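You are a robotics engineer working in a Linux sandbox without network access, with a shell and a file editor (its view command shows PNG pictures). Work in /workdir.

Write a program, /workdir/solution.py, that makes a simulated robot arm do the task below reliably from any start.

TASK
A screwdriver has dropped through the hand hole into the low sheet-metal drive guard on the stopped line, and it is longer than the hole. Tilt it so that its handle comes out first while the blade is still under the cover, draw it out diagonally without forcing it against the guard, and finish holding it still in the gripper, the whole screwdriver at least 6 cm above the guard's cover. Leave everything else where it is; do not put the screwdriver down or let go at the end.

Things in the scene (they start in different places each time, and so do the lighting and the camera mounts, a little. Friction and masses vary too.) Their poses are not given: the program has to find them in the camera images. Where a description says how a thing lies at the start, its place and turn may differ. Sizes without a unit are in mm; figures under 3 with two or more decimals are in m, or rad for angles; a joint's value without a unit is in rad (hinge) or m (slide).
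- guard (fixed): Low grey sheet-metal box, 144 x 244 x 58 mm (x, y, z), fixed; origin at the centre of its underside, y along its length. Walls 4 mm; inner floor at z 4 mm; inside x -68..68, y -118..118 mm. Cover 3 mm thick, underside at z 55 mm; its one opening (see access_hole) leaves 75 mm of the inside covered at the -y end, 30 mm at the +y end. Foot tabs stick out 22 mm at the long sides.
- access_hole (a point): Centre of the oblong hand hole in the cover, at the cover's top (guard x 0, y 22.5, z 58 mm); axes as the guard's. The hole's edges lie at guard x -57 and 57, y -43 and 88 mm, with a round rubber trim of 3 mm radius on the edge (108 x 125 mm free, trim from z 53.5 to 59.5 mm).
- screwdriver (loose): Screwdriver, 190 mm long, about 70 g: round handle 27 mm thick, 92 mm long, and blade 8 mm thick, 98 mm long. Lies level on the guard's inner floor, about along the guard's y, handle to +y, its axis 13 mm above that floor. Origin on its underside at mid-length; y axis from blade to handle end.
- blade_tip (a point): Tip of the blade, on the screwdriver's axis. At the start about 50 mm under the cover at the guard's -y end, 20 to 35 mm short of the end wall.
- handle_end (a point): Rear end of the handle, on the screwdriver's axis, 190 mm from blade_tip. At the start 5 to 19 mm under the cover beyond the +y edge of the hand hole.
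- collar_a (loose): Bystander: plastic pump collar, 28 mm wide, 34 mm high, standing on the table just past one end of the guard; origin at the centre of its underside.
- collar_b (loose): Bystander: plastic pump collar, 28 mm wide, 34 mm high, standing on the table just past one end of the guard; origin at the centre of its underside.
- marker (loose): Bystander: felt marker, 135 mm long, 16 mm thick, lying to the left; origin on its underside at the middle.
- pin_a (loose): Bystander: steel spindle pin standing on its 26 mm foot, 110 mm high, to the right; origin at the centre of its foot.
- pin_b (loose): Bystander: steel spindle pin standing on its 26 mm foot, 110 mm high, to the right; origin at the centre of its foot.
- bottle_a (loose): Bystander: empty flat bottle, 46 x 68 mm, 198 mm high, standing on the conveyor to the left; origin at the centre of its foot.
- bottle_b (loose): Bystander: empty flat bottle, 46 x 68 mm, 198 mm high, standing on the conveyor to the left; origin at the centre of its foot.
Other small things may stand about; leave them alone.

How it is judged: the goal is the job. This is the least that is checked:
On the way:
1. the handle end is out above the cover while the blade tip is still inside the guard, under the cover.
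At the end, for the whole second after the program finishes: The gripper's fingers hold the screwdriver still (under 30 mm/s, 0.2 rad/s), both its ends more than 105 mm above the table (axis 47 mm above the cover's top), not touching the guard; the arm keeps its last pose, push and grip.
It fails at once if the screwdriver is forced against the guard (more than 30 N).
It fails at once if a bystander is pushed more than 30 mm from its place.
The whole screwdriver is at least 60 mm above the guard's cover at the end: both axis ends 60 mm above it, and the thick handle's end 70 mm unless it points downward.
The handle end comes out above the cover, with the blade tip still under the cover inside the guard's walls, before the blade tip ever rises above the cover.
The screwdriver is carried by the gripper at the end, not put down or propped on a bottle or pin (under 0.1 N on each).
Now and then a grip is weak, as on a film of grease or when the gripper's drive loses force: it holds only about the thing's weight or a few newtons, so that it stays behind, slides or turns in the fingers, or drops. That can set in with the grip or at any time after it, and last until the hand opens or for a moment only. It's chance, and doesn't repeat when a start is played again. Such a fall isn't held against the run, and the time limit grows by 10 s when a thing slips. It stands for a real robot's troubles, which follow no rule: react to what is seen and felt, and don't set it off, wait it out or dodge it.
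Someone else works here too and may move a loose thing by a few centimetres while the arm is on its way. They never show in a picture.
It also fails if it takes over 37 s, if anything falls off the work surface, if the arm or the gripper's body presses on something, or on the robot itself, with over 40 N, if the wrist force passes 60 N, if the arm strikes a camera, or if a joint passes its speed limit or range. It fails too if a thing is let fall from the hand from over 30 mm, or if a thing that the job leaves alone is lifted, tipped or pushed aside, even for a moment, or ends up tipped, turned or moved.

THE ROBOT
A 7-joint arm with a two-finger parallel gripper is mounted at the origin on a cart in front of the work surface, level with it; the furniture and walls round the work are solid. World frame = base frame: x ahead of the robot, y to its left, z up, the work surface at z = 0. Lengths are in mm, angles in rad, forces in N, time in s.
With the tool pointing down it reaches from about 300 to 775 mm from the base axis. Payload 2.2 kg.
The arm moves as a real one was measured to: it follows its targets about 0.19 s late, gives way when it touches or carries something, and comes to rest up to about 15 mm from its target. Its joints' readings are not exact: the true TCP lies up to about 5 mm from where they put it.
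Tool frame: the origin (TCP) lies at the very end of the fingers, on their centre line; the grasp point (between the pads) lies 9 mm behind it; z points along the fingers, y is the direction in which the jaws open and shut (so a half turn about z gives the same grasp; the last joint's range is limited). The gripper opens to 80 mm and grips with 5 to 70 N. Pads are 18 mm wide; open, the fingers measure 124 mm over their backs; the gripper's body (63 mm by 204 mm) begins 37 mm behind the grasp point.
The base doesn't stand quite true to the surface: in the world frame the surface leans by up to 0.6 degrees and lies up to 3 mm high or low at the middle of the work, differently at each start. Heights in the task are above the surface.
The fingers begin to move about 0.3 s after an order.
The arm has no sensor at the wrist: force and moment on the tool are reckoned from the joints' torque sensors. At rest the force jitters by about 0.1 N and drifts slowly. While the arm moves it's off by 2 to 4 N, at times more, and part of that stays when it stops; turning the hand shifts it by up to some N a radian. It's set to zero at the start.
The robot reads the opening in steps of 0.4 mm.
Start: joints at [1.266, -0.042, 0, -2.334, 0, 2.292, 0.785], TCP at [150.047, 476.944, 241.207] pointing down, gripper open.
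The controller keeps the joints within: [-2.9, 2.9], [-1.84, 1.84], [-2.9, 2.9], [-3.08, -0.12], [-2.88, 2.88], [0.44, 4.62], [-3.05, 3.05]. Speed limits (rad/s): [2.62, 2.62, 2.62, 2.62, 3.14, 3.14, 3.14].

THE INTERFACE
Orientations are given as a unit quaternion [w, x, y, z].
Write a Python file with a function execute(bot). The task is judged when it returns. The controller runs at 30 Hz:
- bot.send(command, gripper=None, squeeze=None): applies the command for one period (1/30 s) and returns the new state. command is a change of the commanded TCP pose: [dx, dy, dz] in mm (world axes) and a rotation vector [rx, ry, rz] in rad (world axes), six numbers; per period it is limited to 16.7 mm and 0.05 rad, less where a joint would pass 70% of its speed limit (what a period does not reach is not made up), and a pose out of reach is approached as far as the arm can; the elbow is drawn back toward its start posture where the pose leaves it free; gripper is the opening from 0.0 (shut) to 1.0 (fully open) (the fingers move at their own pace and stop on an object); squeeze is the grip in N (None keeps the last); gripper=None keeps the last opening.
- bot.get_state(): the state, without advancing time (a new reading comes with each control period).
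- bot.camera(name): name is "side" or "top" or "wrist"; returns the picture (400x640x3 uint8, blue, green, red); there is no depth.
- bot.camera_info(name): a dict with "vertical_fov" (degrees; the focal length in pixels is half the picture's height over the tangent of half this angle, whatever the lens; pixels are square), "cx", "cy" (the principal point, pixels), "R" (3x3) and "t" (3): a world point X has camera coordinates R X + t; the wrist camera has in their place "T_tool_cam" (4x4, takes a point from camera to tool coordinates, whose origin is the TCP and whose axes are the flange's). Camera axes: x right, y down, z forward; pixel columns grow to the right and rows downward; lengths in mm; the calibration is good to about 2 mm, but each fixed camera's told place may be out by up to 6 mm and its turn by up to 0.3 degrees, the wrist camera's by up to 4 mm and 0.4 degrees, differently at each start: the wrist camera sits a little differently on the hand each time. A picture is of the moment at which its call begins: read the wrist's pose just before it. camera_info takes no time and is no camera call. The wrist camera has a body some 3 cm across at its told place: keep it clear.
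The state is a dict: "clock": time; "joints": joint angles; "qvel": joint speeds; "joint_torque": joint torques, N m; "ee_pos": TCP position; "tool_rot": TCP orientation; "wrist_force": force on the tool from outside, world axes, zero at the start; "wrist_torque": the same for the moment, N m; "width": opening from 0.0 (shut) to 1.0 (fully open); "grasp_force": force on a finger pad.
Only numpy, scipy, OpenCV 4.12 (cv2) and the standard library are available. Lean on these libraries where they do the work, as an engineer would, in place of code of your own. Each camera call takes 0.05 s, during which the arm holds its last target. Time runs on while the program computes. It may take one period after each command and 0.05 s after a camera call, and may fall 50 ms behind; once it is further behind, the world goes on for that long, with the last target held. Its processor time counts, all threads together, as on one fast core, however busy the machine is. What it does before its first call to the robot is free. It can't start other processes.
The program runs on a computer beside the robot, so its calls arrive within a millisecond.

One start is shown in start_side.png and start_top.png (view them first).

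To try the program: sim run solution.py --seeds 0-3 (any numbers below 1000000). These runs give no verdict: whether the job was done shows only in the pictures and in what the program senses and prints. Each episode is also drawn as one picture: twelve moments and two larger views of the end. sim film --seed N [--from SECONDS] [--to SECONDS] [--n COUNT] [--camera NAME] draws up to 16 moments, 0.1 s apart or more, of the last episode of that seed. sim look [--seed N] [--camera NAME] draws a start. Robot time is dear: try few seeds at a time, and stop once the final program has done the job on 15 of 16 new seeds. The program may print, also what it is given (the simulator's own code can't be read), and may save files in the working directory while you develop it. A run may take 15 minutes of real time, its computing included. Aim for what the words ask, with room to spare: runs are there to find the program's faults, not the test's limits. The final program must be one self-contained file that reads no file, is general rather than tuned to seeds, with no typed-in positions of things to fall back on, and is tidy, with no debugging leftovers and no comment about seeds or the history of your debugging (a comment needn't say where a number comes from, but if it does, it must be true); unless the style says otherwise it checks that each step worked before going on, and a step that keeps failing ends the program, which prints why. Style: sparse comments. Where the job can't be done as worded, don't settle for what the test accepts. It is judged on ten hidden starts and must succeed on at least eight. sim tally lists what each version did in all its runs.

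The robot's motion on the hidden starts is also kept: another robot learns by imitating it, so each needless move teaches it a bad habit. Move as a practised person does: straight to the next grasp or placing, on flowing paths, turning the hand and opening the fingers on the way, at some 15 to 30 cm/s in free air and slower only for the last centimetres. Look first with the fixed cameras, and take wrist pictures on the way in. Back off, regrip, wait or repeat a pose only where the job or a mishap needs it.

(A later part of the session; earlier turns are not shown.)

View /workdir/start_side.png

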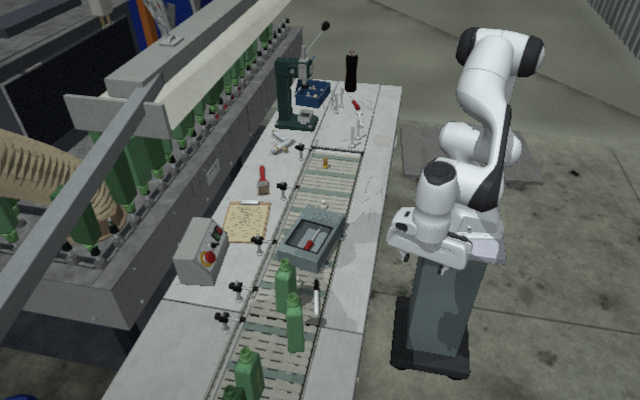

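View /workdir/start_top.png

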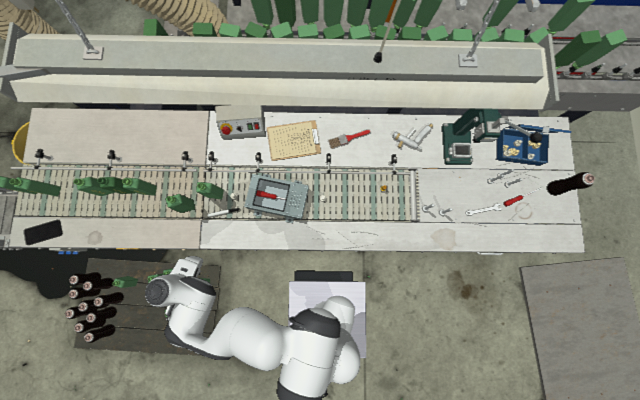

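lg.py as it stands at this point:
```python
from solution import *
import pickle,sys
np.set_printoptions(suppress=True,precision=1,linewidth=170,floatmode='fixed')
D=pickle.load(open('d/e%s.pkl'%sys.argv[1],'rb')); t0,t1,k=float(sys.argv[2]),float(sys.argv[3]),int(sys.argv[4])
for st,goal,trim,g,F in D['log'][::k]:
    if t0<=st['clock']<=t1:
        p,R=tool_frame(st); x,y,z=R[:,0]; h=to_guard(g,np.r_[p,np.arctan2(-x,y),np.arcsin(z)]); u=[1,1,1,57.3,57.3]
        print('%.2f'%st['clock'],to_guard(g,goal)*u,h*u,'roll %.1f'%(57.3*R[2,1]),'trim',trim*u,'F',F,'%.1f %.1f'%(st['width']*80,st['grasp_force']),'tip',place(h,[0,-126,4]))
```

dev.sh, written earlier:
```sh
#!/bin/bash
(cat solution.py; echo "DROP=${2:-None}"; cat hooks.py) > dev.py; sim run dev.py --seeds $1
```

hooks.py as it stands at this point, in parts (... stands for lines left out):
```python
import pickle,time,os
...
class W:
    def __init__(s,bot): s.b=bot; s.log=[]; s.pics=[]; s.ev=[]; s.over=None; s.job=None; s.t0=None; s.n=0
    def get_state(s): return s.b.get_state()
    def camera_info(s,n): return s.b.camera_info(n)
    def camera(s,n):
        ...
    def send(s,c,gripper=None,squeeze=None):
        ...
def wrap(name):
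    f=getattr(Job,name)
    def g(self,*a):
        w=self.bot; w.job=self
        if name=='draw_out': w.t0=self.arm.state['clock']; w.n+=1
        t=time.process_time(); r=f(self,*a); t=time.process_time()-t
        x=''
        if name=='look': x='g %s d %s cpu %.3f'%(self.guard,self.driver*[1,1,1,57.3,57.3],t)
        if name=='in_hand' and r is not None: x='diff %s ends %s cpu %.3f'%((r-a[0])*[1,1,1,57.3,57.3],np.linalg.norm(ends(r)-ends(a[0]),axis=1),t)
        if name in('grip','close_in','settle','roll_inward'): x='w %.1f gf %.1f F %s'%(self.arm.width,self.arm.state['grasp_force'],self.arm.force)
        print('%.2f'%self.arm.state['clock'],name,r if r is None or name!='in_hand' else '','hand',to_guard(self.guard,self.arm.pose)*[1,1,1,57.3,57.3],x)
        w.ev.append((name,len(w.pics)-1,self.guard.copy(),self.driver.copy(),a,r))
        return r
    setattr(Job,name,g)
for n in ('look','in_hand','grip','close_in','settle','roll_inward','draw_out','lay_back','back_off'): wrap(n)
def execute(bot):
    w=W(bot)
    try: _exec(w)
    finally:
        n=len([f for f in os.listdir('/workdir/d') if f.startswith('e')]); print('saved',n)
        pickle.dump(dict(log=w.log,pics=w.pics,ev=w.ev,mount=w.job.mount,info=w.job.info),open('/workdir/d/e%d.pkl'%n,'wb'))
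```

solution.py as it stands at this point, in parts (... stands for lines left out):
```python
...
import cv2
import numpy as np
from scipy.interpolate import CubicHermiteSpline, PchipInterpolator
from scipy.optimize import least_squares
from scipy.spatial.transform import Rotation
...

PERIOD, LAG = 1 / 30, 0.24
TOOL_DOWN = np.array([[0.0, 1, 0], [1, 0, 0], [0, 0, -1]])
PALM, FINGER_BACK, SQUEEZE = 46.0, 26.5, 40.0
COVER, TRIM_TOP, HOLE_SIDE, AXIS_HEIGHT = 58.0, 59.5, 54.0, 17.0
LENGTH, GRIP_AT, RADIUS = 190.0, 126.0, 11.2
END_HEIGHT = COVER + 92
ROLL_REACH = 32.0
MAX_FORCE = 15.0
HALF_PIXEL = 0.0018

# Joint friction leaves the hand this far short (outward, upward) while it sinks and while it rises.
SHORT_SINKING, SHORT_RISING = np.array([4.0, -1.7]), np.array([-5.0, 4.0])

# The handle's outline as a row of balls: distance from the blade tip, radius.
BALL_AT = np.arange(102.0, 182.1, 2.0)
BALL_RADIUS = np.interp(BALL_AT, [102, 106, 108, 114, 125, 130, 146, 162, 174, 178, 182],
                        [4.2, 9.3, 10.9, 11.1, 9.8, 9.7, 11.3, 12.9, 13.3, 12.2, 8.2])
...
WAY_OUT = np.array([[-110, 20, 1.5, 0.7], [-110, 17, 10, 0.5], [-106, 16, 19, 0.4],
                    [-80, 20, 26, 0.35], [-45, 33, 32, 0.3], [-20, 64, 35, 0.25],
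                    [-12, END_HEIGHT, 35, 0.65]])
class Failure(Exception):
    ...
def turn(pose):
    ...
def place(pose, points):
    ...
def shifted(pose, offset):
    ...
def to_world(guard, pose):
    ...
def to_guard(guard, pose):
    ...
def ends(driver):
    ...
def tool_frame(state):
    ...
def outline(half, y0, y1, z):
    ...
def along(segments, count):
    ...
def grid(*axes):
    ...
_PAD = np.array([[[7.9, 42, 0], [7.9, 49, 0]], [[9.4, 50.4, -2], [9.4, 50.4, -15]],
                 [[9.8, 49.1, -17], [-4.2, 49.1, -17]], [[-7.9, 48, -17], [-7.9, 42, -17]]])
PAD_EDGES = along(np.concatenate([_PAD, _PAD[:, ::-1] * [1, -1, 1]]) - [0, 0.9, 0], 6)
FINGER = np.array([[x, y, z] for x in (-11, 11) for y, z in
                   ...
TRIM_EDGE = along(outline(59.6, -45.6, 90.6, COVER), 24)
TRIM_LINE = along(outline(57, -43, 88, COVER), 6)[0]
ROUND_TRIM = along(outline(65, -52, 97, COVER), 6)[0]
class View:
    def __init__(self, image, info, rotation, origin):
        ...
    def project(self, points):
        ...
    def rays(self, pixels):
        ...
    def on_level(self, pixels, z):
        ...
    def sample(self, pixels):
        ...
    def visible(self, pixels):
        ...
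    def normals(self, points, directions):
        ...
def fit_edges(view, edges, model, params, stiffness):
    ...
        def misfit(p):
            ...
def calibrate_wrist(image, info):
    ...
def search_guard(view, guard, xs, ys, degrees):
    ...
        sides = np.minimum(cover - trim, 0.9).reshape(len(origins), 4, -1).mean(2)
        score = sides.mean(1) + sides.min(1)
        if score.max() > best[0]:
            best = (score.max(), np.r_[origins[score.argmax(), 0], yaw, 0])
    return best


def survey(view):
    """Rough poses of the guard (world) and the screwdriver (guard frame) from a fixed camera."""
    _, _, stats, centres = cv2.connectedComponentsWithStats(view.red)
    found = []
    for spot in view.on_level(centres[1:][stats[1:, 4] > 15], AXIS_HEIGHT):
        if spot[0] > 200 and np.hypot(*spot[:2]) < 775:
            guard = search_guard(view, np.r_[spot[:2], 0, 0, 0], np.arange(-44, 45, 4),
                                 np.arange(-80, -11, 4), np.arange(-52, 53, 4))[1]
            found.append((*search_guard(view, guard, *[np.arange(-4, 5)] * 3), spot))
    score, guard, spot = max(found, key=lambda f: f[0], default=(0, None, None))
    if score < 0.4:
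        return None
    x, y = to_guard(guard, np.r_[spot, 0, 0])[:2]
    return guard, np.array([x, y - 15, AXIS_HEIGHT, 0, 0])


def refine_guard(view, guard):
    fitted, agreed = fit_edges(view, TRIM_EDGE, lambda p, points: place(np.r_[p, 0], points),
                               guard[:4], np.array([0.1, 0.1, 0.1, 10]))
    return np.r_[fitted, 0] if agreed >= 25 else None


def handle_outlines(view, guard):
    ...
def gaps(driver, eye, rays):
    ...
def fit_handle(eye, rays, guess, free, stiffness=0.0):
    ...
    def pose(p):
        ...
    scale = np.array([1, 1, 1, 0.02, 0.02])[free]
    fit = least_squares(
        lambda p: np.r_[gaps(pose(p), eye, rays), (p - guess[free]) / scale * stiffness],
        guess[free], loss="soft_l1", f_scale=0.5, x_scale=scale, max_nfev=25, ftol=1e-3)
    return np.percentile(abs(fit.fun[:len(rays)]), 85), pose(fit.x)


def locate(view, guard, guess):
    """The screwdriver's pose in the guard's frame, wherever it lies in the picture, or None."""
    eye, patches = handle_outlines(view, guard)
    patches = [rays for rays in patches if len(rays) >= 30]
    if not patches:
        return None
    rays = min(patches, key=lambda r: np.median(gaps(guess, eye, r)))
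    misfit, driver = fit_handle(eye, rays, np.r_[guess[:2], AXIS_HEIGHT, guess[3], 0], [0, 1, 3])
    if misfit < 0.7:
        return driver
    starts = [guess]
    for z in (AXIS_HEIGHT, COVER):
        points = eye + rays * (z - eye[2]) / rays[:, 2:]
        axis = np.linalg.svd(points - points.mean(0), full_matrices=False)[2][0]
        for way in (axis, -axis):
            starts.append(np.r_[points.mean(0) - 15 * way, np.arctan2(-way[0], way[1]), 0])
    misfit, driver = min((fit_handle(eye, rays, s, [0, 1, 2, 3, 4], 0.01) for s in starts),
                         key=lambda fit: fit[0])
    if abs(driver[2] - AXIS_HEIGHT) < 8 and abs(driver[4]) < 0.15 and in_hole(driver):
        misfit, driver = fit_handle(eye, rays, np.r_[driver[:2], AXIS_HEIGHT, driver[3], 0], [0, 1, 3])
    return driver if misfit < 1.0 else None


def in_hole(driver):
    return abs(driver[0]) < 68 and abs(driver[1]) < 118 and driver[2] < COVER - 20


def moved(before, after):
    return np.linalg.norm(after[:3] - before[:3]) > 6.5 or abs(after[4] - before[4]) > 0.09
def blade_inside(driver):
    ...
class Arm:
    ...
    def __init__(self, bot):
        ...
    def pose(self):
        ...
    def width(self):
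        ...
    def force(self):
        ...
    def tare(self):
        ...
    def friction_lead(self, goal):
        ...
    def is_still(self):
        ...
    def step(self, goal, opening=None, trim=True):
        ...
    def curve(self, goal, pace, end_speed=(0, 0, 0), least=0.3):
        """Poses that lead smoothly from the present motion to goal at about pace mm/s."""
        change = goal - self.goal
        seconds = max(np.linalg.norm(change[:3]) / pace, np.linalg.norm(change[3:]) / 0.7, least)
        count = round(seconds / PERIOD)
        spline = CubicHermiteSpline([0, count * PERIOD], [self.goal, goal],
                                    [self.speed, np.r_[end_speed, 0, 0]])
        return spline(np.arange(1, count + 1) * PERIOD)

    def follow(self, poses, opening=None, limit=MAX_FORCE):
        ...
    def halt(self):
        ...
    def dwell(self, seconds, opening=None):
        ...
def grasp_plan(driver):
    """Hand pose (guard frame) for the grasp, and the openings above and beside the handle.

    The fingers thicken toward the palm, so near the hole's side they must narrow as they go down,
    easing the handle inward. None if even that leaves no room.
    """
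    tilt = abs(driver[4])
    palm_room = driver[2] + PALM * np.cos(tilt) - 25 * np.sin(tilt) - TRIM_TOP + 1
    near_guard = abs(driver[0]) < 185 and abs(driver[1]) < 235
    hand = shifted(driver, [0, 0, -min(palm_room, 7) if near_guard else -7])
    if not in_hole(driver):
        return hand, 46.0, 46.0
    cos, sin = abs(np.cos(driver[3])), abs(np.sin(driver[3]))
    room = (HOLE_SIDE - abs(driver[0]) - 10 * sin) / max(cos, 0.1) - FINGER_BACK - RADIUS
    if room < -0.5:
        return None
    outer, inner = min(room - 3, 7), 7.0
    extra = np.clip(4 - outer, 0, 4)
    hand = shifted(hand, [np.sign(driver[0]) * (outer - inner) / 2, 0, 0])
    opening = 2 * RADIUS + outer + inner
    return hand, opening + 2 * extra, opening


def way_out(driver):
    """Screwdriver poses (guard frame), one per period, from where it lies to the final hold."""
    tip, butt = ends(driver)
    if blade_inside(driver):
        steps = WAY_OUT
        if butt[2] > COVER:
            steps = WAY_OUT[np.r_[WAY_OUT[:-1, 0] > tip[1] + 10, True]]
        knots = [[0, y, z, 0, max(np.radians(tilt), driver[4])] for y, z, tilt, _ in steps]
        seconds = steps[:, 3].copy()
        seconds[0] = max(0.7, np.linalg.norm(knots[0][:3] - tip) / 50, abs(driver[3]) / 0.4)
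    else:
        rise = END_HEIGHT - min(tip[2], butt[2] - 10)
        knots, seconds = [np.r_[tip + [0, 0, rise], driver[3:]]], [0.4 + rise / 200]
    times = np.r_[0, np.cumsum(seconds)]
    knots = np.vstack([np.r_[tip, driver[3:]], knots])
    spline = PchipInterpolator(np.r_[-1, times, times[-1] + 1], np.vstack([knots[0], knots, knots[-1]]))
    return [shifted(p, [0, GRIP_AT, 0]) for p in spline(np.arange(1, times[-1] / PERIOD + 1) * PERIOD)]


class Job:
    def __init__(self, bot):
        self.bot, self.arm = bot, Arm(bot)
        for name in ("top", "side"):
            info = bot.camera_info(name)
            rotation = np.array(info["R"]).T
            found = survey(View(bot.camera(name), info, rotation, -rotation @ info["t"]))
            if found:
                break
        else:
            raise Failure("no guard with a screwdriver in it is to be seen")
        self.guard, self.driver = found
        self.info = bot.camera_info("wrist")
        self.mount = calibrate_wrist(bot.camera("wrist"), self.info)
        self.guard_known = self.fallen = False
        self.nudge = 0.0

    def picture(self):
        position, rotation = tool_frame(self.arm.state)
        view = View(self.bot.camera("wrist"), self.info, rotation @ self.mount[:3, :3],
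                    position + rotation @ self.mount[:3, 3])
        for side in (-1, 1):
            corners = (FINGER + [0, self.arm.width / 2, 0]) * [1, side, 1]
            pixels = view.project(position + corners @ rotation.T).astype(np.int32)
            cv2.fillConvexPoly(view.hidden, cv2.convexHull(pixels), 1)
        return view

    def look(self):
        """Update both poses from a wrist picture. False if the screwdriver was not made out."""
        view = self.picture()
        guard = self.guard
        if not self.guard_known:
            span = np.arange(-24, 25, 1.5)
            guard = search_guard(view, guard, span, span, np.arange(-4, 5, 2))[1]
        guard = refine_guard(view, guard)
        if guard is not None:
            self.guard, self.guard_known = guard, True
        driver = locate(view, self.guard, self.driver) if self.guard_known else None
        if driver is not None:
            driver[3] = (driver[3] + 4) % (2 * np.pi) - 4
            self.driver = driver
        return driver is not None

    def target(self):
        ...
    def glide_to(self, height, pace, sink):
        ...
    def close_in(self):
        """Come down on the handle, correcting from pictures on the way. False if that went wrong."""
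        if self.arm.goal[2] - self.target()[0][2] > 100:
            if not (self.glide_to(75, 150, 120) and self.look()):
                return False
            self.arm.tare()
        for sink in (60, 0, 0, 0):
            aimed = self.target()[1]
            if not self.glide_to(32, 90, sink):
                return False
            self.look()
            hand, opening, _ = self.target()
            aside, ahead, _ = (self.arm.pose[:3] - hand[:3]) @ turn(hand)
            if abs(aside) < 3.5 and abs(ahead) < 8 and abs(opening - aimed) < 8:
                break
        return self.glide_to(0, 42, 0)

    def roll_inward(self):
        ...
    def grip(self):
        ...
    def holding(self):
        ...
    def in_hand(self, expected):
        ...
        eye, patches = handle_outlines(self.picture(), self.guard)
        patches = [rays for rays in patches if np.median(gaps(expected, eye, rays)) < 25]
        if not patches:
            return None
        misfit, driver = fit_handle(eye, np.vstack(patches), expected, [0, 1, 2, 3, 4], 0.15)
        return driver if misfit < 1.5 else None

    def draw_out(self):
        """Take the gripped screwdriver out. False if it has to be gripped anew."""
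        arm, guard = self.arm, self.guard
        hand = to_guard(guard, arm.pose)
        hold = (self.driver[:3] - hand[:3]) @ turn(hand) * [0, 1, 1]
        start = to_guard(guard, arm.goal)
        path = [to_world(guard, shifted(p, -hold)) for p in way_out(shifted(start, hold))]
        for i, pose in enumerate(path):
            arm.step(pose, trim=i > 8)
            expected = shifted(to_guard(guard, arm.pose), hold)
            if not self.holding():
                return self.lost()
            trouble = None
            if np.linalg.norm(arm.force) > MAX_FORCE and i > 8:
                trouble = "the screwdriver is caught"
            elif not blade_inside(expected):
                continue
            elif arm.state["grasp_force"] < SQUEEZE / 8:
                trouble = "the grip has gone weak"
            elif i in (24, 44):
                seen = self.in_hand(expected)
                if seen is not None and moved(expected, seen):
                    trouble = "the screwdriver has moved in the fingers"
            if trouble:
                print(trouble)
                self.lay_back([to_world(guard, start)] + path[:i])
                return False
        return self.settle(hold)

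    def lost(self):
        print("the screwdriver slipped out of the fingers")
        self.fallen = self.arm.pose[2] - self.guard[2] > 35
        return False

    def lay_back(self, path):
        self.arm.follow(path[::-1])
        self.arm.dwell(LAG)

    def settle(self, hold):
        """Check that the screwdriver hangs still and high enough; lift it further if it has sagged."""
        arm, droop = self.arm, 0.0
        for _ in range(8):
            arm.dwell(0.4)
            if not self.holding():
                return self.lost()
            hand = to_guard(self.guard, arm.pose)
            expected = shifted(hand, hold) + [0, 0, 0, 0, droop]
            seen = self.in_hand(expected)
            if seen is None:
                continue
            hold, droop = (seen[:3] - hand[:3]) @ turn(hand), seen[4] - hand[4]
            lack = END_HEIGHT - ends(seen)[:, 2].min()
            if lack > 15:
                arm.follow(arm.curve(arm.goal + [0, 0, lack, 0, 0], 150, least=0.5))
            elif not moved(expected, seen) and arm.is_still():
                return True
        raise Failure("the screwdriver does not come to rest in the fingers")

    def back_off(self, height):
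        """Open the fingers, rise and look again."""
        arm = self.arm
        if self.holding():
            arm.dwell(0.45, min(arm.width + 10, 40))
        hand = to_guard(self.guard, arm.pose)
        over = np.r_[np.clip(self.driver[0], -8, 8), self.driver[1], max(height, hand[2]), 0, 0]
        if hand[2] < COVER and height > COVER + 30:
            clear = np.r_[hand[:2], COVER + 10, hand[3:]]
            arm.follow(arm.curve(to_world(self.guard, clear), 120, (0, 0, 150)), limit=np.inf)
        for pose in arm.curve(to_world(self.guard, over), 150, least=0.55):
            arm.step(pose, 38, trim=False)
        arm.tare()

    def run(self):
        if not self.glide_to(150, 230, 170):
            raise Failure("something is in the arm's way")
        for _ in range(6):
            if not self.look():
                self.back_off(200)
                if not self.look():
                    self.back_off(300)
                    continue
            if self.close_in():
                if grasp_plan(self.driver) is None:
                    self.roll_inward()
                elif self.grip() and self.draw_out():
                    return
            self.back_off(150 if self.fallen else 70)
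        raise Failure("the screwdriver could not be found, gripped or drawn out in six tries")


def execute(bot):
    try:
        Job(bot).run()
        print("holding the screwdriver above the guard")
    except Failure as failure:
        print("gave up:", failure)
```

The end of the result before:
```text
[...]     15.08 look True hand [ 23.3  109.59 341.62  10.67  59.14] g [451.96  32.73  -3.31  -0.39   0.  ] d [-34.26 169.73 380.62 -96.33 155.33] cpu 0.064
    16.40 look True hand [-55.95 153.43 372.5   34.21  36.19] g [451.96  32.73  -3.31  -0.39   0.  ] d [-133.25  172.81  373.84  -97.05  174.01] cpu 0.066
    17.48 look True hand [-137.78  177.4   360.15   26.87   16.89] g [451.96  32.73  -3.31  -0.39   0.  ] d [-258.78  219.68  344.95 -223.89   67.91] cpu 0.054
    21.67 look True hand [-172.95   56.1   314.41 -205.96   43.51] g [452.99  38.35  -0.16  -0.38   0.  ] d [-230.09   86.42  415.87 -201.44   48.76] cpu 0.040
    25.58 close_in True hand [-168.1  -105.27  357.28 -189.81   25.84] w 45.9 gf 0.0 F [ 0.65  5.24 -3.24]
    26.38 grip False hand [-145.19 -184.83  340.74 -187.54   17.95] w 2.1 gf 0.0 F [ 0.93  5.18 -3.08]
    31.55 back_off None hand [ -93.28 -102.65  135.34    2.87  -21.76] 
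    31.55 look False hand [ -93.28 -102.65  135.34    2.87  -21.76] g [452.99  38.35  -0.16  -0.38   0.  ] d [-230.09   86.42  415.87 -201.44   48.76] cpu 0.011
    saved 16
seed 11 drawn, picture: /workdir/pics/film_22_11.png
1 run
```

```bash
cd /workdir; python3 - <<'E'
import pickle,cv2,numpy as np
D=pickle.load(open('d/e16.pkl','rb')); L=[p[2] for p in D['pics'][7:13]]
cv2.imwrite('v.png',np.vstack([np.hstack(L[:3]),np.hstack(L[3:6])]))
E
sim film --seed 11 --from 7.4 --to 9.0 --n 12 --camera side; python3 lg.py 14 6.5 8.6 2 | cut -c1-150
```

View /workdir/v.png

```text
picture: /workdir/pics/part_1_11.png
6.50 [ 0.0 15.6 27.0  0.0  5.8] [ 0.1 17.7 19.9  0.4  2.1] roll 0.1 trim [ 2.4 -0.2  1.0 -0.2  0.0] F [-1.3 -1.9 -4.6] 22.2 40.0 tip [   0.9 -108.4   
6.57 [-0.0 15.3 29.5  0.0  7.2] [ 0.1 18.1 21.1  0.1  2.9] roll -0.1 trim [ 2.5 -0.5  1.1 -0.2  0.1] F [-3.2 -2.2 -3.3] 22.2 40.0 tip [   0.2 -107.9  
6.63 [-0.0 15.0 32.2  0.0  8.6] [-0.4 18.1 22.6 -0.2  3.9] roll -0.3 trim [ 2.6 -0.7  1.2 -0.2  0.1] F [-2.2 -0.5 -3.8] 22.2 40.0 tip [  -0.8 -107.9  
6.70 [ 0.0 14.6 34.8  0.0 10.0] [-1.1 17.3 24.8 -0.3  5.1] roll -0.5 trim [ 2.7 -1.0  1.3 -0.2  0.0] F [-1.1 -1.2 -4.5] 22.2 40.0 tip [  -1.9 -108.5  
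6.77 [-0.0 14.3 37.6  0.0 11.4] [-1.8 16.0 27.4 -0.4  6.4] roll -0.6 trim [ 2.9 -1.1  1.3 -0.1  0.0] F [-3.3 -0.9 -4.6] 22.2 40.0 tip [  -2.7 -109.7  
6.83 [-0.0 14.3 37.6  0.0 11.4] [-2.3 14.4 30.5 -0.4  7.7] roll -0.7 trim [ 3.1 -1.1  1.4 -0.1  0.0] F [-1.6 -2.0 -3.7] 25.8 0.0 tip [  -3.2 -111.0   
6.90 [ 0.0 14.6 34.8  0.0 10.0] [-2.2 12.8 33.9 -0.4  9.0] roll -0.7 trim [ 3.4 -0.9  1.4 -0.0  0.1] F [-1.6 -3.1 -3.1] 31.0 0.0 tip [  -3.0 -112.2   
6.97 [-0.0 15.0 32.2  0.0  8.6] [-0.1  9.4 36.6 -0.3  9.3] roll -0.4 trim [ 3.6 -0.4  1.2  0.0  0.1] F [-2.5 -1.9 -2.7] 32.8 0.0 tip [  -0.8 -115.6   
7.03 [-0.0 15.3 29.5  0.0  7.2] [ 2.3  7.5 37.9 -0.3  9.1] roll -0.1 trim [3.3 0.3 1.2 0.1 0.3] F [-4.8 -2.2 -2.1] 33.5 0.0 tip [   1.6 -117.5   21.8]
7.10 [ 0.0 15.6 27.0  0.0  5.8] [ 3.9  8.6 37.7 -0.1  9.1] roll 0.0 trim [2.8 1.0 1.2 0.1 0.4] F [-1.8 -1.7 -1.3] 32.5 0.0 tip [   3.7 -116.4   21.7]
7.17 [ 0.0 15.7 24.6  0.0  4.5] [ 5.7 10.0 36.3  0.2  8.8] roll 0.2 trim [2.1 1.6 1.1 0.1 0.5] F [-3.5 -2.6 -2.7] 27.5 0.0 tip [   6.1 -115.1   21.0]
7.23 [-0.0 15.8 22.5  0.0  3.3] [ 7.2 11.3 33.9  0.4  8.0] roll 0.4 trim [1.3 1.9 0.8 0.1 0.5] F [-2.5 -2.1 -1.9] 21.2 0.0 tip [   8.0 -114.0   20.4]
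7.30 [ 0.0 15.9 20.8  0.0  2.3] [ 7.9 13.0 30.6  0.4  6.9] roll 0.5 trim [0.3 2.1 0.6 0.0 0.5] F [-1.3 -0.8 -1.8] 14.8 0.0 tip [   8.8 -112.6   19.5]
7.37 [-0.0 15.9 19.6  0.0  1.7] [ 7.4 14.7 26.9  0.4  5.7] roll 0.5 trim [-0.8  2.2  0.4 -0.0  0.5] F [-1.3 -3.2  1.0] 8.1 5.5 tip [   8.3 -111.0   18
7.43 [ 0.0 16.0 18.9  0.0  1.4] [ 8.8 14.7 26.8  0.3  4.4] roll 0.8 trim [-1.8  2.1  0.2 -0.1  0.5] F [-3.4 -1.1 11.5] 2.5 3.1 tip [   9.6 -111.2   21
7.50 [ 0.1 17.3 18.2  0.3  1.1] [ 9.4 14.7 26.7  0.3  3.5] roll 0.9 trim [-3.1  1.9 -0.2 -0.1  0.4] F [-3.2 -2.0  7.4] 0.7 5.3 tip [  10.0 -111.3   23
7.57 [ 0.4 19.5 17.4  0.7  0.9] [ 9.7 14.7 26.7  0.2  2.8] roll 1.0 trim [-4.5  1.8 -1.0 -0.2  0.3] F [-2.5 -1.1 10.2] 0.4 5.7 tip [  10.2 -111.3   24
7.63 [ 0.7 22.5 16.6  1.2  0.7] [ 9.5 14.8 26.6  0.3  2.2] roll 1.2 trim [-5.9  1.6 -1.9 -0.2  0.2] F [-1.8 -2.2 11.4] 0.4 6.5 tip [  10.3 -111.2   25
7.70 [ 1.0 26.0 15.7  1.9  0.5] [ 9.1 15.0 26.6  0.6  1.6] roll 1.3 trim [-7.2  1.5 -2.9 -0.2  0.2] F [-2.0 -2.2 11.9] 0.4 7.3 tip [  10.3 -111.0   27
7.77 [ 8.8 15.1 26.5  0.7  1.3] [ 8.4 15.3 26.5  0.9  1.1] roll 1.5 trim [-8.4  1.5 -4.0 -0.3  0.1] F [-1.0 -3.2 14.6] 0.4 8.0 tip [  10.4 -110.8   28
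7.83 [ 8.8 15.1 26.5  0.7  1.3] [ 7.8 15.4 26.6  1.2  0.6] roll 1.7 trim [-8.4  1.5 -4.0 -0.3  0.1] F [-3.0 -5.3 14.7] 0.4 7.1 tip [  10.4 -110.6   29
7.90 [ 8.8 15.1 26.5  0.7  1.3] [ 7.7 15.3 26.9  1.0  0.6] roll 1.7 trim [-8.4  1.5 -4.0 -0.3  0.1] F [-2.6 -1.7  4.2] 0.4 3.7 tip [   9.9 -110.7   29
7.97 [ 8.8 15.1 26.5  0.7  1.3] [ 7.9 15.3 26.9  0.9  0.6] roll 1.7 trim [-8.4  1.5 -4.0 -0.3  0.1] F [-1.8 -2.0  4.0] 0.4 2.9 tip [   9.9 -110.7   29
8.03 [ 8.5 16.3 28.4  0.7  1.3] [ 8.0 15.3 27.0  0.9  0.6] roll 1.7 trim [-8.4  1.5 -4.0 -0.3  0.1] F [-2.1 -2.6  1.8] 0.4 2.1 tip [  10.0 -110.7   29
8.10 [ 7.8 19.2 33.3  0.6  1.1] [ 8.0 15.3 27.0  0.9  0.6] roll 1.6 trim [-8.4  1.5 -4.0 -0.3  0.1] F [-1.8 -3.9  0.6] 0.4 2.2 tip [  10.0 -110.7   29
8.17 [ 6.8 23.4 40.3  0.5  0.9] [ 7.6 15.7 27.1  0.8  0.6] roll 1.5 trim [-8.4  1.5 -4.0 -0.3  0.1] F [-2.1 -3.7  0.2] 0.4 0.6 tip [   9.5 -110.3   29
8.23 [ 5.7 28.2 48.3  0.4  0.7] [ 5.9 17.4 27.4  0.8  0.7] roll 1.2 trim [-8.4  1.5 -4.0 -0.3  0.1] F [-3.3 -2.5 -3.1] 0.4 0.0 tip [   7.6 -108.6   29
8.30 [ 4.6 33.0 56.3  0.2  0.4] [ 4.1 20.1 28.9  0.7  0.7] roll 1.0 trim [-8.4  1.5 -4.0 -0.3  0.1] F [-1.5 -3.8 -3.3] 1.4 0.0 tip [   5.6 -106.0   31
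8.37 [ 3.6 37.2 63.2  0.1  0.2] [ 2.9 23.6 32.5  0.6  0.6] roll 0.8 trim [-8.4  1.5 -4.0 -0.3  0.1] F [-2.5 -3.1 -2.0] 6.7 0.0 tip [   4.2 -102.4   35
8.43 [ 2.9 40.1 68.1  0.0  0.1] [ 2.4 27.9 38.3  0.5  0.5] roll 0.7 trim [-8.4  1.5 -4.0 -0.3  0.1] F [-0.5 -3.1 -4.3] 12.7 0.0 tip [  3.5 -98.2  41.3
8.50 [ 2.7 41.2 70.0  0.0  0.0] [ 2.4 32.5 45.4  0.4  0.3] roll 0.7 trim [-8.4  1.5 -4.0 -0.3  0.1] F [-0.6 -3.4 -4.1] 19.4 0.0 tip [  3.2 -93.5  48.7
```

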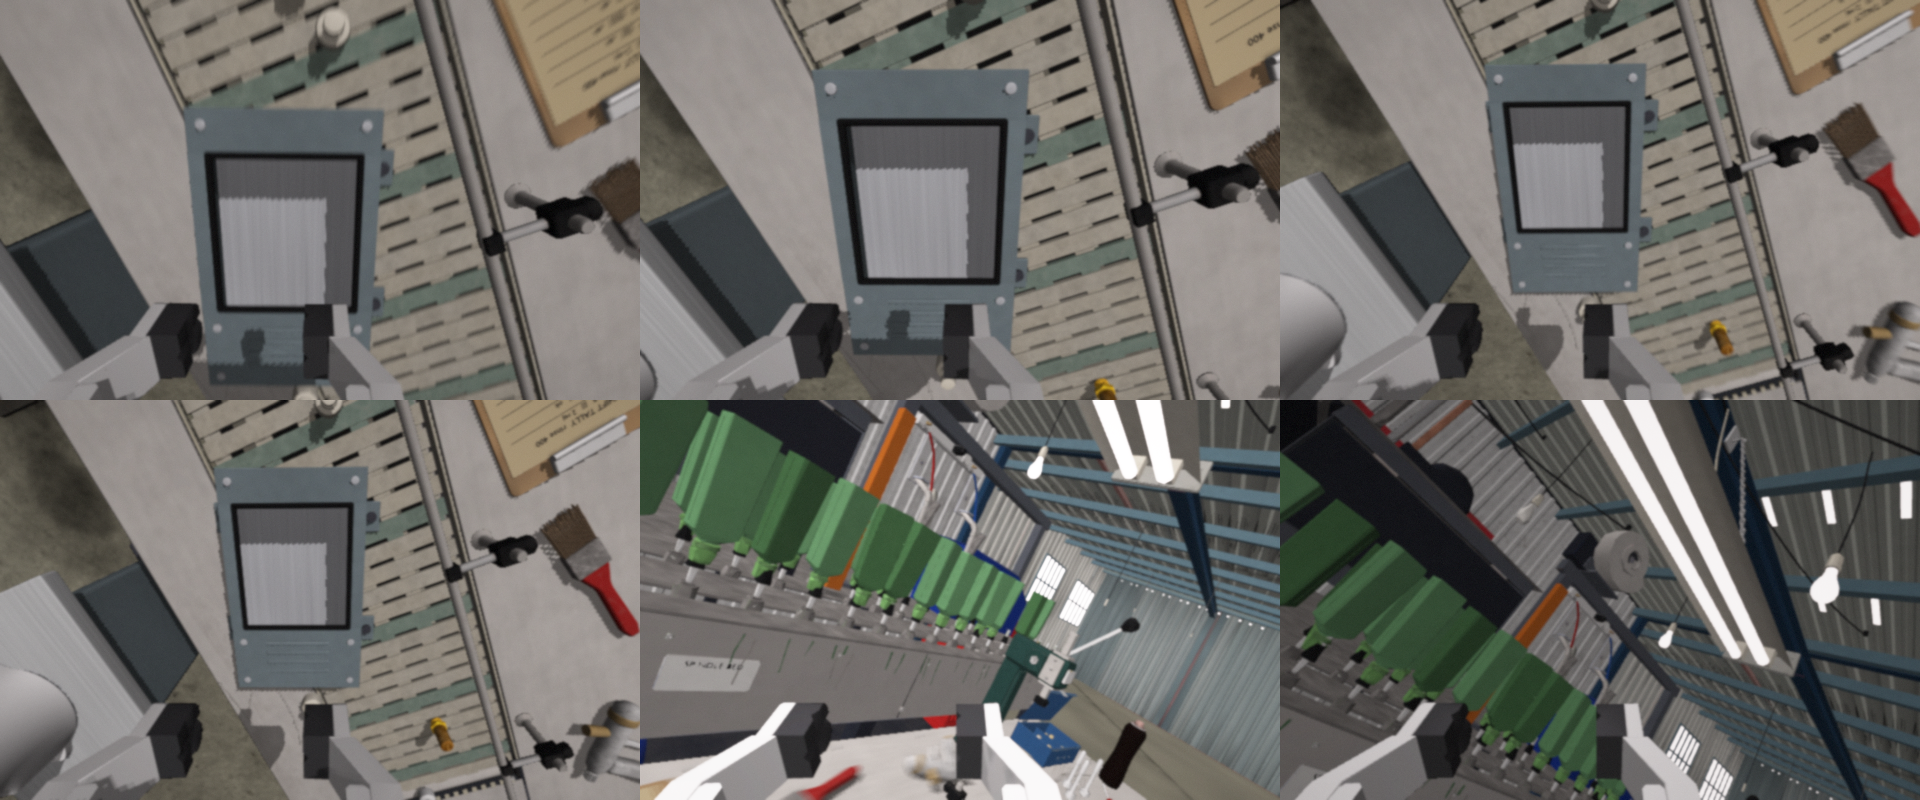

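View /workdir/pics/part_1_11.png

```bash
cd /workdir; sim film --seed 11 --from 7.4 --to 8.5 --n 12 --camera wrist
```

View /workdir/pics/part_2_11.png

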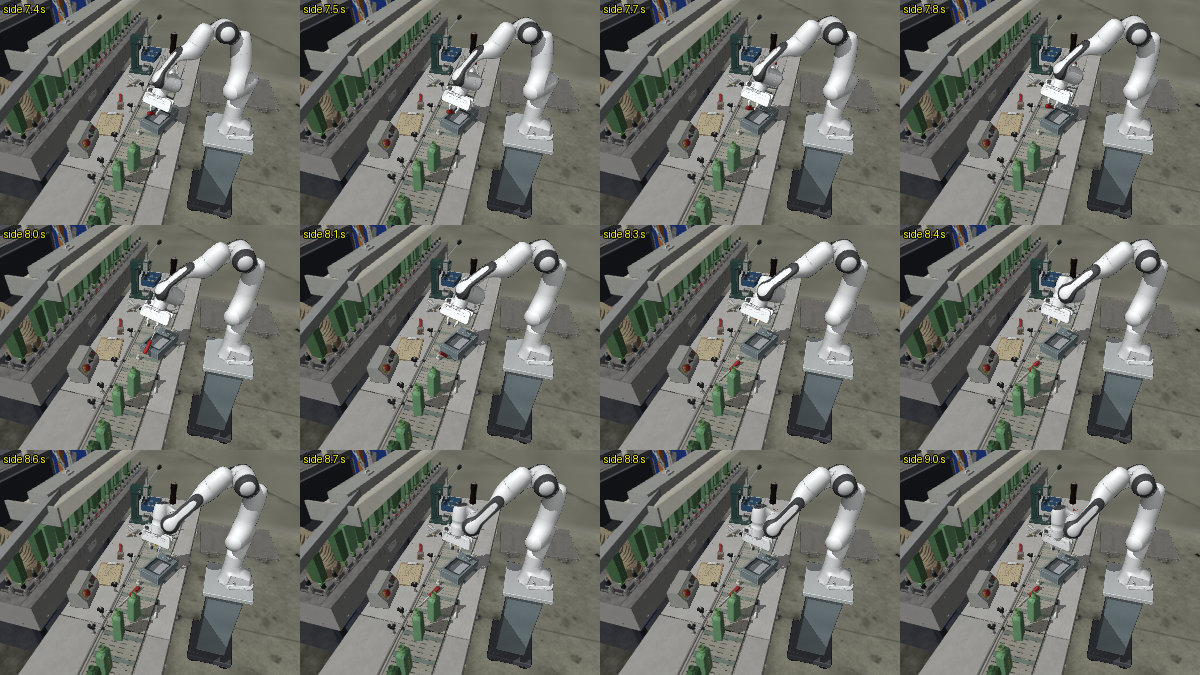

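```text
picture: /workdir/pics/part_2_11.png
```

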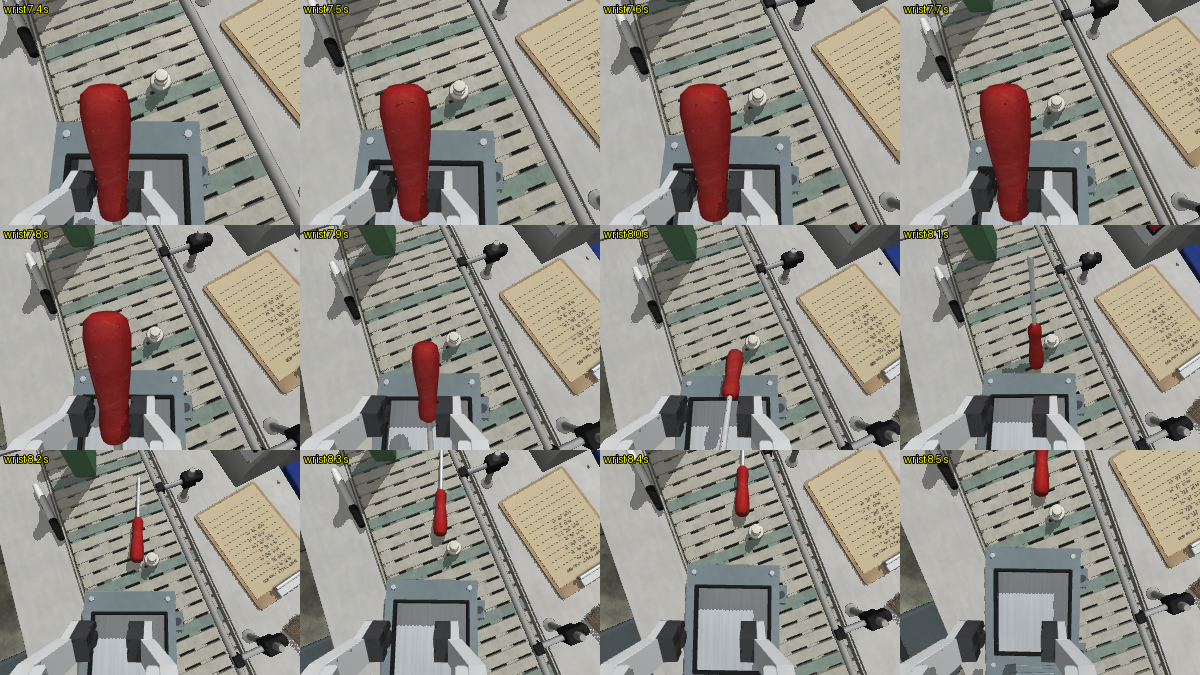

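```bash
cd /workdir; python3 - <<'E'
s=open('solution.py').read()
def rep(a,b):
    global s
    assert s.count(a)==1,a
    s=s.replace(a,b)
def cut(a,b,new=''):
    global s
    i=s.index(a); j=s.index(b,i); s=s[:i]+new+s[j:]
rep("ROLL_REACH = 32.0","BUTT_RADIUS, ROLL_REACH = 13.0, 32.0")
cut("def survey","    found = []",'''def red_spots(view, mask):
    """Where the patches of the mask lie, if they are low things within the arm's reach."""
    _, _, stats, centres = cv2.connectedComponentsWithStats(mask)
    spots = view.on_level(centres[1:][stats[1:, 4] > 15], AXIS_HEIGHT)
    return spots[(spots[:, 0] > 250) & (np.hypot(spots[:, 0], spots[:, 1]) < 775)]


def survey(view):
    """Rough poses of the guard (world) and the screwdriver (guard frame) from a fixed camera."""
''')
cut("    for spot in view.on_level","    score, guard, spot",'''    for spot in red_spots(view, view.red):
        guard = search_guard(view, np.r_[spot[:2], 0, 0, 0], np.arange(-44, 45, 4),
                             np.arange(-80, -11, 4), np.arange(-52, 53, 4))[1]
        found.append((*search_guard(view, guard, *[np.arange(-4, 5)] * 3), spot))
''')
rep("def refine_guard",'''def bottle_in_way(view, hand):
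    room = place(hand, grid(np.arange(-112, 113, 8), np.arange(-42, 106, 8), [PALM]))
    blue, green, red = cv2.remap(view.image, view.project(room).astype(np.float32), None,
                                 cv2.INTER_NEAREST).astype(float).T
    return (green > 1.4 * np.maximum(blue, red) + 5).sum() > 1


def refine_guard''')
cut("def locate","def in_hole",'''def fit_lying(eye, rays, guess):
    height = AXIS_HEIGHT if in_hole(guess) else BUTT_RADIUS
    return fit_handle(eye, rays, np.r_[guess[:2], height, guess[3], 0], [0, 1, 3])


def locate(view, guard, guess):
    """The pose (guard frame) of the screwdriver at rest somewhere near guess, or None."""
    eye, patches = handle_outlines(view, guard)
    distance, rays = min(((np.median(gaps(guess, eye, r)), r) for r in patches if len(r) >= 30),
                         key=lambda patch: patch[0], default=(np.inf, None))
    if distance > 110:
        return None
    if in_hole(guess):
        misfit, driver = fit_lying(eye, rays, guess)
        if misfit < 0.7 and in_hole(driver):
            return driver
    starts = [guess]
    for z in (AXIS_HEIGHT, COVER):
        points = eye + rays * (z - eye[2]) / rays[:, 2:]
        axis = np.linalg.svd(points - points.mean(0), full_matrices=False)[2][0]
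        for way in (axis, -axis):
            starts.append(np.r_[points.mean(0) - 15 * way, np.arctan2(-way[0], way[1]), 0])
    misfit, driver = min((fit_handle(eye, rays, s, [0, 1, 2, 3, 4], 0.01) for s in starts),
                         key=lambda fit: fit[0])
    if driver[2] < AXIS_HEIGHT + 8 and abs(driver[4]) < 0.15:
        misfit, driver = fit_lying(eye, rays, driver)
    plausible = misfit < 1.0 and 5 < driver[2] < COVER + 45 and abs(driver[4]) < 0.75
    return driver if plausible else None


''')
rep("""    near_guard = abs(driver[0]) < 185 and abs(driver[1]) < 235
    hand = shifted(driver, [0, 0, -min(palm_room, 7) if near_guard else -7])""","""    palm = (tuple(driver[:2]), (210, 70), np.degrees(driver[3]))
    over_guard = cv2.rotatedRectangleIntersection(palm, ((0, 0), (144, 244), 0))[0]
    hand = shifted(driver, [0, 0, -min(palm_room, 7) if over_guard else -7])""")
rep("""        knots, seconds = [np.r_[tip + [0, 0, rise], driver[3:]]], [0.4 + rise / 200]
""","""        free = tip - turn(driver)[:, 1] * max(butt[1] - 74, 0) * in_hole(driver)
        knots = [np.r_[free + [0, 0, z], driver[3:]] for z in (8, rise)]
        seconds = [0.25 + np.linalg.norm(free - tip) / 60, 0.2 + rise / 200]
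""")
cut("class Job:","        self.guard, self.driver = found",'''class Job:
    def __init__(self, bot):
        self.bot, self.arm = bot, Arm(bot)
        self.first = {name: self.fixed_picture(name) for name in ("top", "side")}
        found = survey(self.first["top"]) or survey(self.first["side"])
        if not found:
            raise Failure("no guard with a screwdriver in it is to be seen")
''')
rep("self.guard_known = self.fallen = False","self.guard_known = False")
rep("    def picture(self):",'''    def fixed_picture(self, name):
        info = self.bot.camera_info(name)
        rotation = np.array(info["R"]).T
        return View(self.bot.camera(name), info, rotation, -rotation @ info["t"])

    def picture(self):''')
rep("""            driver[3] = (driver[3] + 4) % (2 * np.pi) - 4
""","""            x, y = place(self.guard, driver[:3])[:2]
            least_yaw = np.arctan2(y, x) - 1.25 * np.pi - self.guard[3]  # the last joint's range
            driver[3] = least_yaw + (driver[3] - least_yaw) % (2 * np.pi)
""")
rep("np.linalg.norm(change[3:]) / 0.7","np.linalg.norm(change[3:]) / 0.8")
rep("""        if self.arm.goal[2] - self.target()[0][2] > 100:
""","""        hand = self.target()[0]
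        if np.hypot(*self.driver[:2]) > 100 and bottle_in_way(self.first["top"], hand):
            raise Failure("the screwdriver lies too close to a bottle")
        if np.hypot(*(hand - self.arm.goal)[:2]) > 50 or abs(hand[3] - self.arm.goal[3]) > 0.7:
            if not (self.glide_to(190, 200, 0) and self.look()):
                return False
            self.arm.tare()
        if self.arm.goal[2] - hand[2] > 100:
""")
cut("    def draw_out","def execute",'''    def draw_out(self):
        """Take the gripped screwdriver out. False if it has to be gripped anew."""
        arm, guard = self.arm, self.guard
        hand = to_guard(guard, arm.pose)
        hold = (self.driver[:3] - hand[:3]) @ turn(hand) * [0, 1, 1]
        start = shifted(to_guard(guard, arm.goal), hold)
        path = [to_world(guard, shifted(p, -hold)) for p in [start] + way_out(start)]
        weak = 0
        for i, pose in enumerate(path):
            arm.step(pose, trim=i > 8)
            if not self.holding():
                print("the screwdriver slipped out of the fingers")
                return False
            expected = shifted(to_guard(guard, arm.pose), hold)
            inside = blade_inside(expected)
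            weak = weak + 1 if arm.state["grasp_force"] < SQUEEZE / 8 else 0
            shift = False
            if (inside and i in CHECKS) or (not inside and weak == WEAK_PERIODS):
                seen = self.in_hand(expected)
                shift = seen is not None and moved(expected, seen)
            if i > 8 and np.linalg.norm(arm.force) > MAX_FORCE:
                print("the screwdriver is caught")
            elif inside and shift:
                print("the screwdriver has moved in the fingers")
            elif weak == WEAK_PERIODS and not shift:
                print("the grip has gone weak")
            else:
                continue
            self.lay_back(path[:i])
            return False
        return self.settle(hold)

    def lay_back(self, path):
        arm = self.arm
        for i, pose in enumerate(path[::-1] + path[:1] * 7):
            arm.step(pose, trim=False)
            if not self.holding() or (i > 15 and np.linalg.norm(arm.force) > MAX_FORCE):
                arm.halt()
                break

    def settle(self, hold):
        """Check that the screwdriver hangs still and high enough; lift it further if it has sagged."""
        arm, droop = self.arm, 0.0
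        for _ in range(10):
            arm.dwell(0.4)
            if not self.holding():
                print("the screwdriver slipped out of the fingers")
                return False
            hand = to_guard(self.guard, arm.pose)
            expected = shifted(hand, hold) + [0, 0, 0, 0, droop]
            seen = self.in_hand(expected)
            if seen is None:
                continue
            hold, droop = (seen[:3] - hand[:3]) @ turn(hand), seen[4] - hand[4]
            lack = END_HEIGHT - ends(seen)[:, 2].min()
            if lack > 15:
                arm.follow(arm.curve(arm.goal + [0, 0, lack, 0, 0], 150, least=0.5))
            elif not moved(expected, seen) and arm.is_still():
                return True
        raise Failure("the screwdriver is not seen at rest in the fingers")

    def back_off(self):
        """Open the fingers and rise just far enough to see the screwdriver again."""
        arm = self.arm
        if self.holding():
            arm.dwell(0.45, arm.width + 8)
        hand = to_guard(self.guard, arm.pose)
        if in_hole(hand):
            over = np.r_[np.clip(self.driver[0], -8, 8), hand[1], 70, 0, 0]
        elif np.hypot(*hand[:2]) < 130:
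            over = np.r_[hand[0], min(hand[1], 60), max(hand[2], 160), 0, 0]
        else:
            over = np.r_[hand[:2], max(hand[2], 160), hand[3], 0]
        for pose in arm.curve(to_world(self.guard, over), 150, least=0.55):
            arm.step(pose, 38, trim=False)
        arm.tare()

    def search(self):
        """Find a screwdriver that is not in view: a red patch that is new in a fixed camera."""
        spots = []
        for name, first in self.first.items():
            view = self.fixed_picture(name)
            new = view.red * (cv2.dilate(first.red, np.ones((5, 5), np.uint8)) == 0)
            spots += [to_guard(self.guard, np.r_[spot, 0, 0])[:2] for spot in red_spots(view, new)]
        spots = [spot for spot in spots if np.hypot(*spot) < 330][:1] + [[0, 30]]
        for x, y in spots:
            self.driver = np.array([x, y, AXIS_HEIGHT, 0, 0])
            over = to_world(self.guard, np.array([x, y, 220, 0, 0]))
            if not self.arm.follow(self.arm.curve(over, 200, least=0.6)):
                raise Failure("something is in the arm's way")
            if self.look():
                return
        raise Failure("the screwdriver is not to be found")

    def run(self):
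        if not self.glide_to(150, 230, 170):
            raise Failure("something is in the arm's way")
        for _ in range(6):
            if not self.look():
                self.search()
            if self.close_in():
                if grasp_plan(self.driver) is None:
                    self.roll_inward()
                elif self.grip() and self.draw_out():
                    return
            self.back_off()
        raise Failure("the screwdriver could not be gripped and drawn out in six tries")


''')
rep("HALF_PIXEL = 0.0018\n","HALF_PIXEL = 0.0018\nCHECKS, WEAK_PERIODS = (24, 44), 4\n")
open('solution.py','w').write(s)
h=open('hooks.py').read().replace("'back_off')","'back_off','search')"); open('hooks.py','w').write(h)
E
./dev.sh 11-11 3.0 | cut -c1-175;  ./dev.sh 12-12 2.5 | cut -c1-175; ./dev.sh 13-13 1.65 | cut -c1-175
```

```text
seed 11: ran (14.05 s)
  peaks (forces smoothed over 0.04 s; joint_speed as a share of its limit): {'wrist_N': 9.86, 'joint_speed': 0.35}
  printed:
    2.38 look True hand [-28.08  40.19 199.13   0.02   0.08] g [453.78  35.54  -3.27  -0.38   0.  ] d [ 1.28 35.88 17.    4.97  0.  ] cpu 0.026
    2.97 look True hand [ -4.2   33.38 118.66   3.16  -0.19] g [452.98  39.29  -3.37  -0.37   0.  ] d [ 1.1  35.88 17.    5.2   0.  ] cpu 0.014
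    3.48 look True hand [ 2.74 33.71 62.    5.34 -0.3 ] g [452.47  41.21  -2.51  -0.37   0.  ] d [ 1.23 36.45 17.    5.09  0.  ] cpu 0.013
    4.27 close_in True hand [ 1.53 35.87 18.36  5.3  -0.07] w 36.3 gf 0.0 F [ 0.66  0.7  -1.07]
    4.77 grip True hand [ 1.94 36.84 14.84  5.09  0.34] w 22.2 gf 40.0 F [-1.76 -0.    3.76]
    the grip has gone weak
    5.63 lay_back None hand [ 3.33 34.87 14.82  5.17  0.41] 
    5.63 draw_out False hand [ 3.33 34.87 14.82  5.17  0.41] 
    6.63 back_off None hand [ 6.95 38.35 45.01  2.14  0.94] 
    6.63 look True hand [ 6.73 38.75 43.31  2.46  0.94] g [452.34  40.87  -0.8   -0.38   0.  ] d [ 2.25 36.77 17.    5.4   0.  ] cpu 0.013
    6.98 look True hand [ 6.28 37.71 66.67  2.01  0.8 ] g [452.16  40.93  -2.14  -0.37   0.  ] d [ 2.54 36.68 17.    5.18  0.  ] cpu 0.011
    7.33 look True hand [-2.71 34.63 43.26  4.34 -0.46] g [452.81  41.48  -1.22  -0.38   0.  ] d [ 2.54 37.53 17.    5.26  0.  ] cpu 0.011
    7.68 look True hand [ 0.15 35.1  43.67  5.15 -0.11] g [452.78  41.35  -1.06  -0.38   0.  ] d [ 2.48 37.48 17.    5.09  0.  ] cpu 0.009
    8.50 close_in True hand [ 2.37 36.88 19.35  5.19 -0.14] w 36.3 gf 0.0 F [ 3.81 -1.8   2.09]
    9.00 grip True hand [ 3.98 38.04 13.78  5.32 -0.07] w 22.6 gf 40.0 F [ 0.98 -2.35  3.28]
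    9.83 in_hand  hand [-0.91 15.66 15.35  1.53  0.6 ] diff [ 0.15  2.42  0.94  0.66 -1.64] ends [5.42 2.62] cpu 0.008
    10.55 in_hand  hand [ 0.   14.44 36.62 -0.31 11.5 ] diff [-0.02  1.35  0.47  0.05  0.22] ends [1.45 1.49] cpu 0.010
    12.70 in_hand  hand [  1.49  91.04 220.76   1.38  33.89] diff [-0.    1.15  1.32  0.02  1.14] ends [2.67 2.41] cpu 0.005
    12.70 settle True hand [  1.49  91.04 220.76   1.38  33.89] w 22.2 gf 40.0 F [ 2.39 -4.18 -3.25]
    12.70 draw_out True hand [  1.49  91.04 220.76   1.38  33.89] 
    holding the screwdriver above the guard
    saved 17
seed 11 drawn, picture: /workdir/pics/film_23_11.png
1 run
seed 12: ran (13.82 s)
  peaks (forces smoothed over 0.04 s; joint_speed as a share of its limit): {'wrist_N': 7.86, 'joint_speed': 0.67}
  printed:
    2.05 look True hand [-16.69  45.65 194.07  -0.22  -0.05] g [454.37 137.68   1.31  -0.26   0.  ] d [-0.95 32.91 17.   -4.63  0.  ] cpu 0.025
    2.60 look True hand [  0.42  37.24 116.76  -2.79  -0.34] g [454.33 140.38   1.77  -0.26   0.  ] d [-0.86 32.88 17.   -4.38  0.  ] cpu 0.014
    3.12 look True hand [-1.05 31.41 62.06 -4.56 -0.19] g [454.84 141.84   1.96  -0.25   0.  ] d [-0.84 33.4  17.   -4.29  0.  ] cpu 0.015
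    3.93 close_in True hand [-1.24 33.04 17.96 -4.38 -0.01] w 36.3 gf 0.0 F [-1.33 -0.19  0.24]
    4.43 grip True hand [-0.69 34.14 14.1  -4.58  0.35] w 22.2 gf 40.0 F [-3.33 -1.41  6.34]
    5.27 in_hand  hand [-0.64 16.33 16.08 -1.09  0.96] diff [ 0.4   2.54  0.58  1.05 -1.88] ends [5.99 3.07] cpu 0.013
    5.98 in_hand  hand [ 0.03 14.99 36.75 -0.05 11.4 ] diff [ 0.15  1.55  0.25  0.57 -0.55] ends [2.38 1.76] cpu 0.008
    the screwdriver slipped out of the fingers
    7.10 draw_out False hand [ -1.29  69.55 108.27   0.1   32.25] 
    7.87 back_off None hand [ -3.06  69.1  158.94   1.41   8.42] 
    7.87 look True hand [ -3.27  72.3  159.22   1.44   8.42] g [454.19 138.7    1.68  -0.26   0.  ] d [-1.52 62.45 63.48  0.38 22.2 ] cpu 0.041
    8.42 look True hand [  6.52  50.47 147.18  -0.54  14.64] g [453.94 140.18   1.15  -0.25   0.  ] d [-1.26 61.64 63.28  0.46 21.56] cpu 0.039
    8.97 look True hand [ -3.12  42.35 101.78   0.33  21.6 ] g [454.69 142.35   2.13  -0.25   0.  ] d [-1.39 61.2  63.09  0.2  22.53] cpu 0.034
    9.78 close_in True hand [-2.03 61.57 61.61 -0.14 22.17] w 45.9 gf 0.0 F [-1.18 -2.1  -0.12]
    10.38 grip True hand [-0.23 63.89 57.09  0.22 22.36] w 22.6 gf 40.0 F [ 0.57 -1.38 -0.9 ]
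    11.22 in_hand  hand [ 1.42 61.11 88.87  0.17 29.82] diff [-0.12  1.35 -0.17 -0.31  2.02] ends [5.42 1.79] cpu 0.011
    12.47 in_hand  hand [  1.05  92.79 215.76   1.3   34.06] diff [-0.17  1.41  0.03 -0.05  1.42] ends [4.09 1.43] cpu 0.010
    12.47 settle True hand [  1.05  92.79 215.76   1.3   34.06] w 22.6 gf 40.0 F [-0.72 -0.05 -3.07]
    12.47 draw_out True hand [  1.05  92.79 215.76   1.3   34.06] 
    holding the screwdriver above the guard
    saved 18
seed 12 drawn, picture: /workdir/pics/film_24_12.png
1 run
seed 13: ran (14.07 s)
  peaks (forces smoothed over 0.04 s; joint_speed as a share of its limit): {'wrist_N': 2.0, 'joint_speed': 0.54}
  printed:
    1.82 look True hand [-18.53  44.71 191.8    0.43  -0.1 ] g [438.58 206.5    3.51  -0.19   0.  ] d [-7.06 39.89 17.   -5.8   0.  ] cpu 0.032
    2.33 look True hand [ -3.39  41.93 118.77  -2.02  -0.14] g [437.92 208.45   3.76  -0.19   0.  ] d [-6.96 40.25 17.   -5.7   0.  ] cpu 0.015
    2.85 look True hand [-5.43 38.59 62.59 -5.41 -0.15] g [437.71 209.77   3.82  -0.19   0.  ] d [-6.73 40.94 17.   -5.53  0.  ] cpu 0.013
    3.67 close_in True hand [-6.3  40.44 18.15 -5.53 -0.03] w 35.3 gf 0.0 F [1.43 2.41 0.01]
    4.13 grip True hand [-5.8  42.11 13.84 -5.81  0.25] w 22.9 gf 20.9 F [-1.09  0.5  -1.55]
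    4.97 in_hand  hand [-2.02 18.42 16.46 -1.8   0.99] diff [ 0.04  1.54  0.2   0.46 -0.67] ends [2.47 1.72] cpu 0.011
    5.68 in_hand  hand [-0.34 16.2  36.48 -0.18 11.38] diff [-0.07  1.57  0.33  0.06  0.48] ends [1.91 1.69] cpu 0.009
    the screwdriver slipped out of the fingers
    5.97 draw_out False hand [ 0.03 15.85 50.64 -0.12 17.08] 
    6.63 back_off None hand [ -1.56  22.62 134.97   1.52   6.41] 
    6.63 look True hand [ -1.96  24.48 135.36   1.62   6.41] g [437.72 207.88   3.44  -0.19   0.  ] d [ 3.26 27.6  17.   -3.47  0.  ] cpu 0.015
    7.18 look True hand [  1.68  17.23 127.18  -2.11  -0.67] g [438.5  207.59   3.34  -0.19   0.  ] d [ 3.61 27.56 17.   -3.42  0.  ] cpu 0.013
    7.70 look True hand [ 4.6  25.6  59.92 -3.54 -0.18] g [438.12 208.89   3.63  -0.19   0.  ] d [ 3.79 28.31 17.   -3.23  0.  ] cpu 0.014
    8.52 close_in True hand [ 4.26 27.6  17.59 -3.24 -0.2 ] w 36.3 gf 0.0 F [-0.52 -0.92 -0.88]
    9.02 grip True hand [ 5.69 28.29 13.57 -3.03 -0.46] w 21.9 gf 40.0 F [-0.19 -0.49 -0.79]
    9.85 in_hand  hand [-0.86 15.53 15.98 -0.74  0.58] diff [-0.03  2.35  0.64 -0.07  0.63] ends [2.5 2.7] cpu 0.008
    10.57 in_hand  hand [-0.36 15.15 36.47 -0.21 11.41] diff [-0.26  1.51  0.49 -0.61  1.66] ends [4.15 2.59] cpu 0.012
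    12.72 in_hand  hand [  1.27  91.3  220.61   0.38  35.17] diff [-0.32  1.26  1.29 -0.7   2.06] ends [4.85 3.16] cpu 0.013
    12.72 settle True hand [  1.27  91.3  220.61   0.38  35.17] w 21.9 gf 39.9 F [-0.31 -2.65 -5.74]
    12.72 draw_out True hand [  1.27  91.3  220.61   0.38  35.17] 
    holding the screwdriver above the guard
    saved 19
seed 13 drawn, picture: /workdir/pics/film_25_13.png
1 run
```

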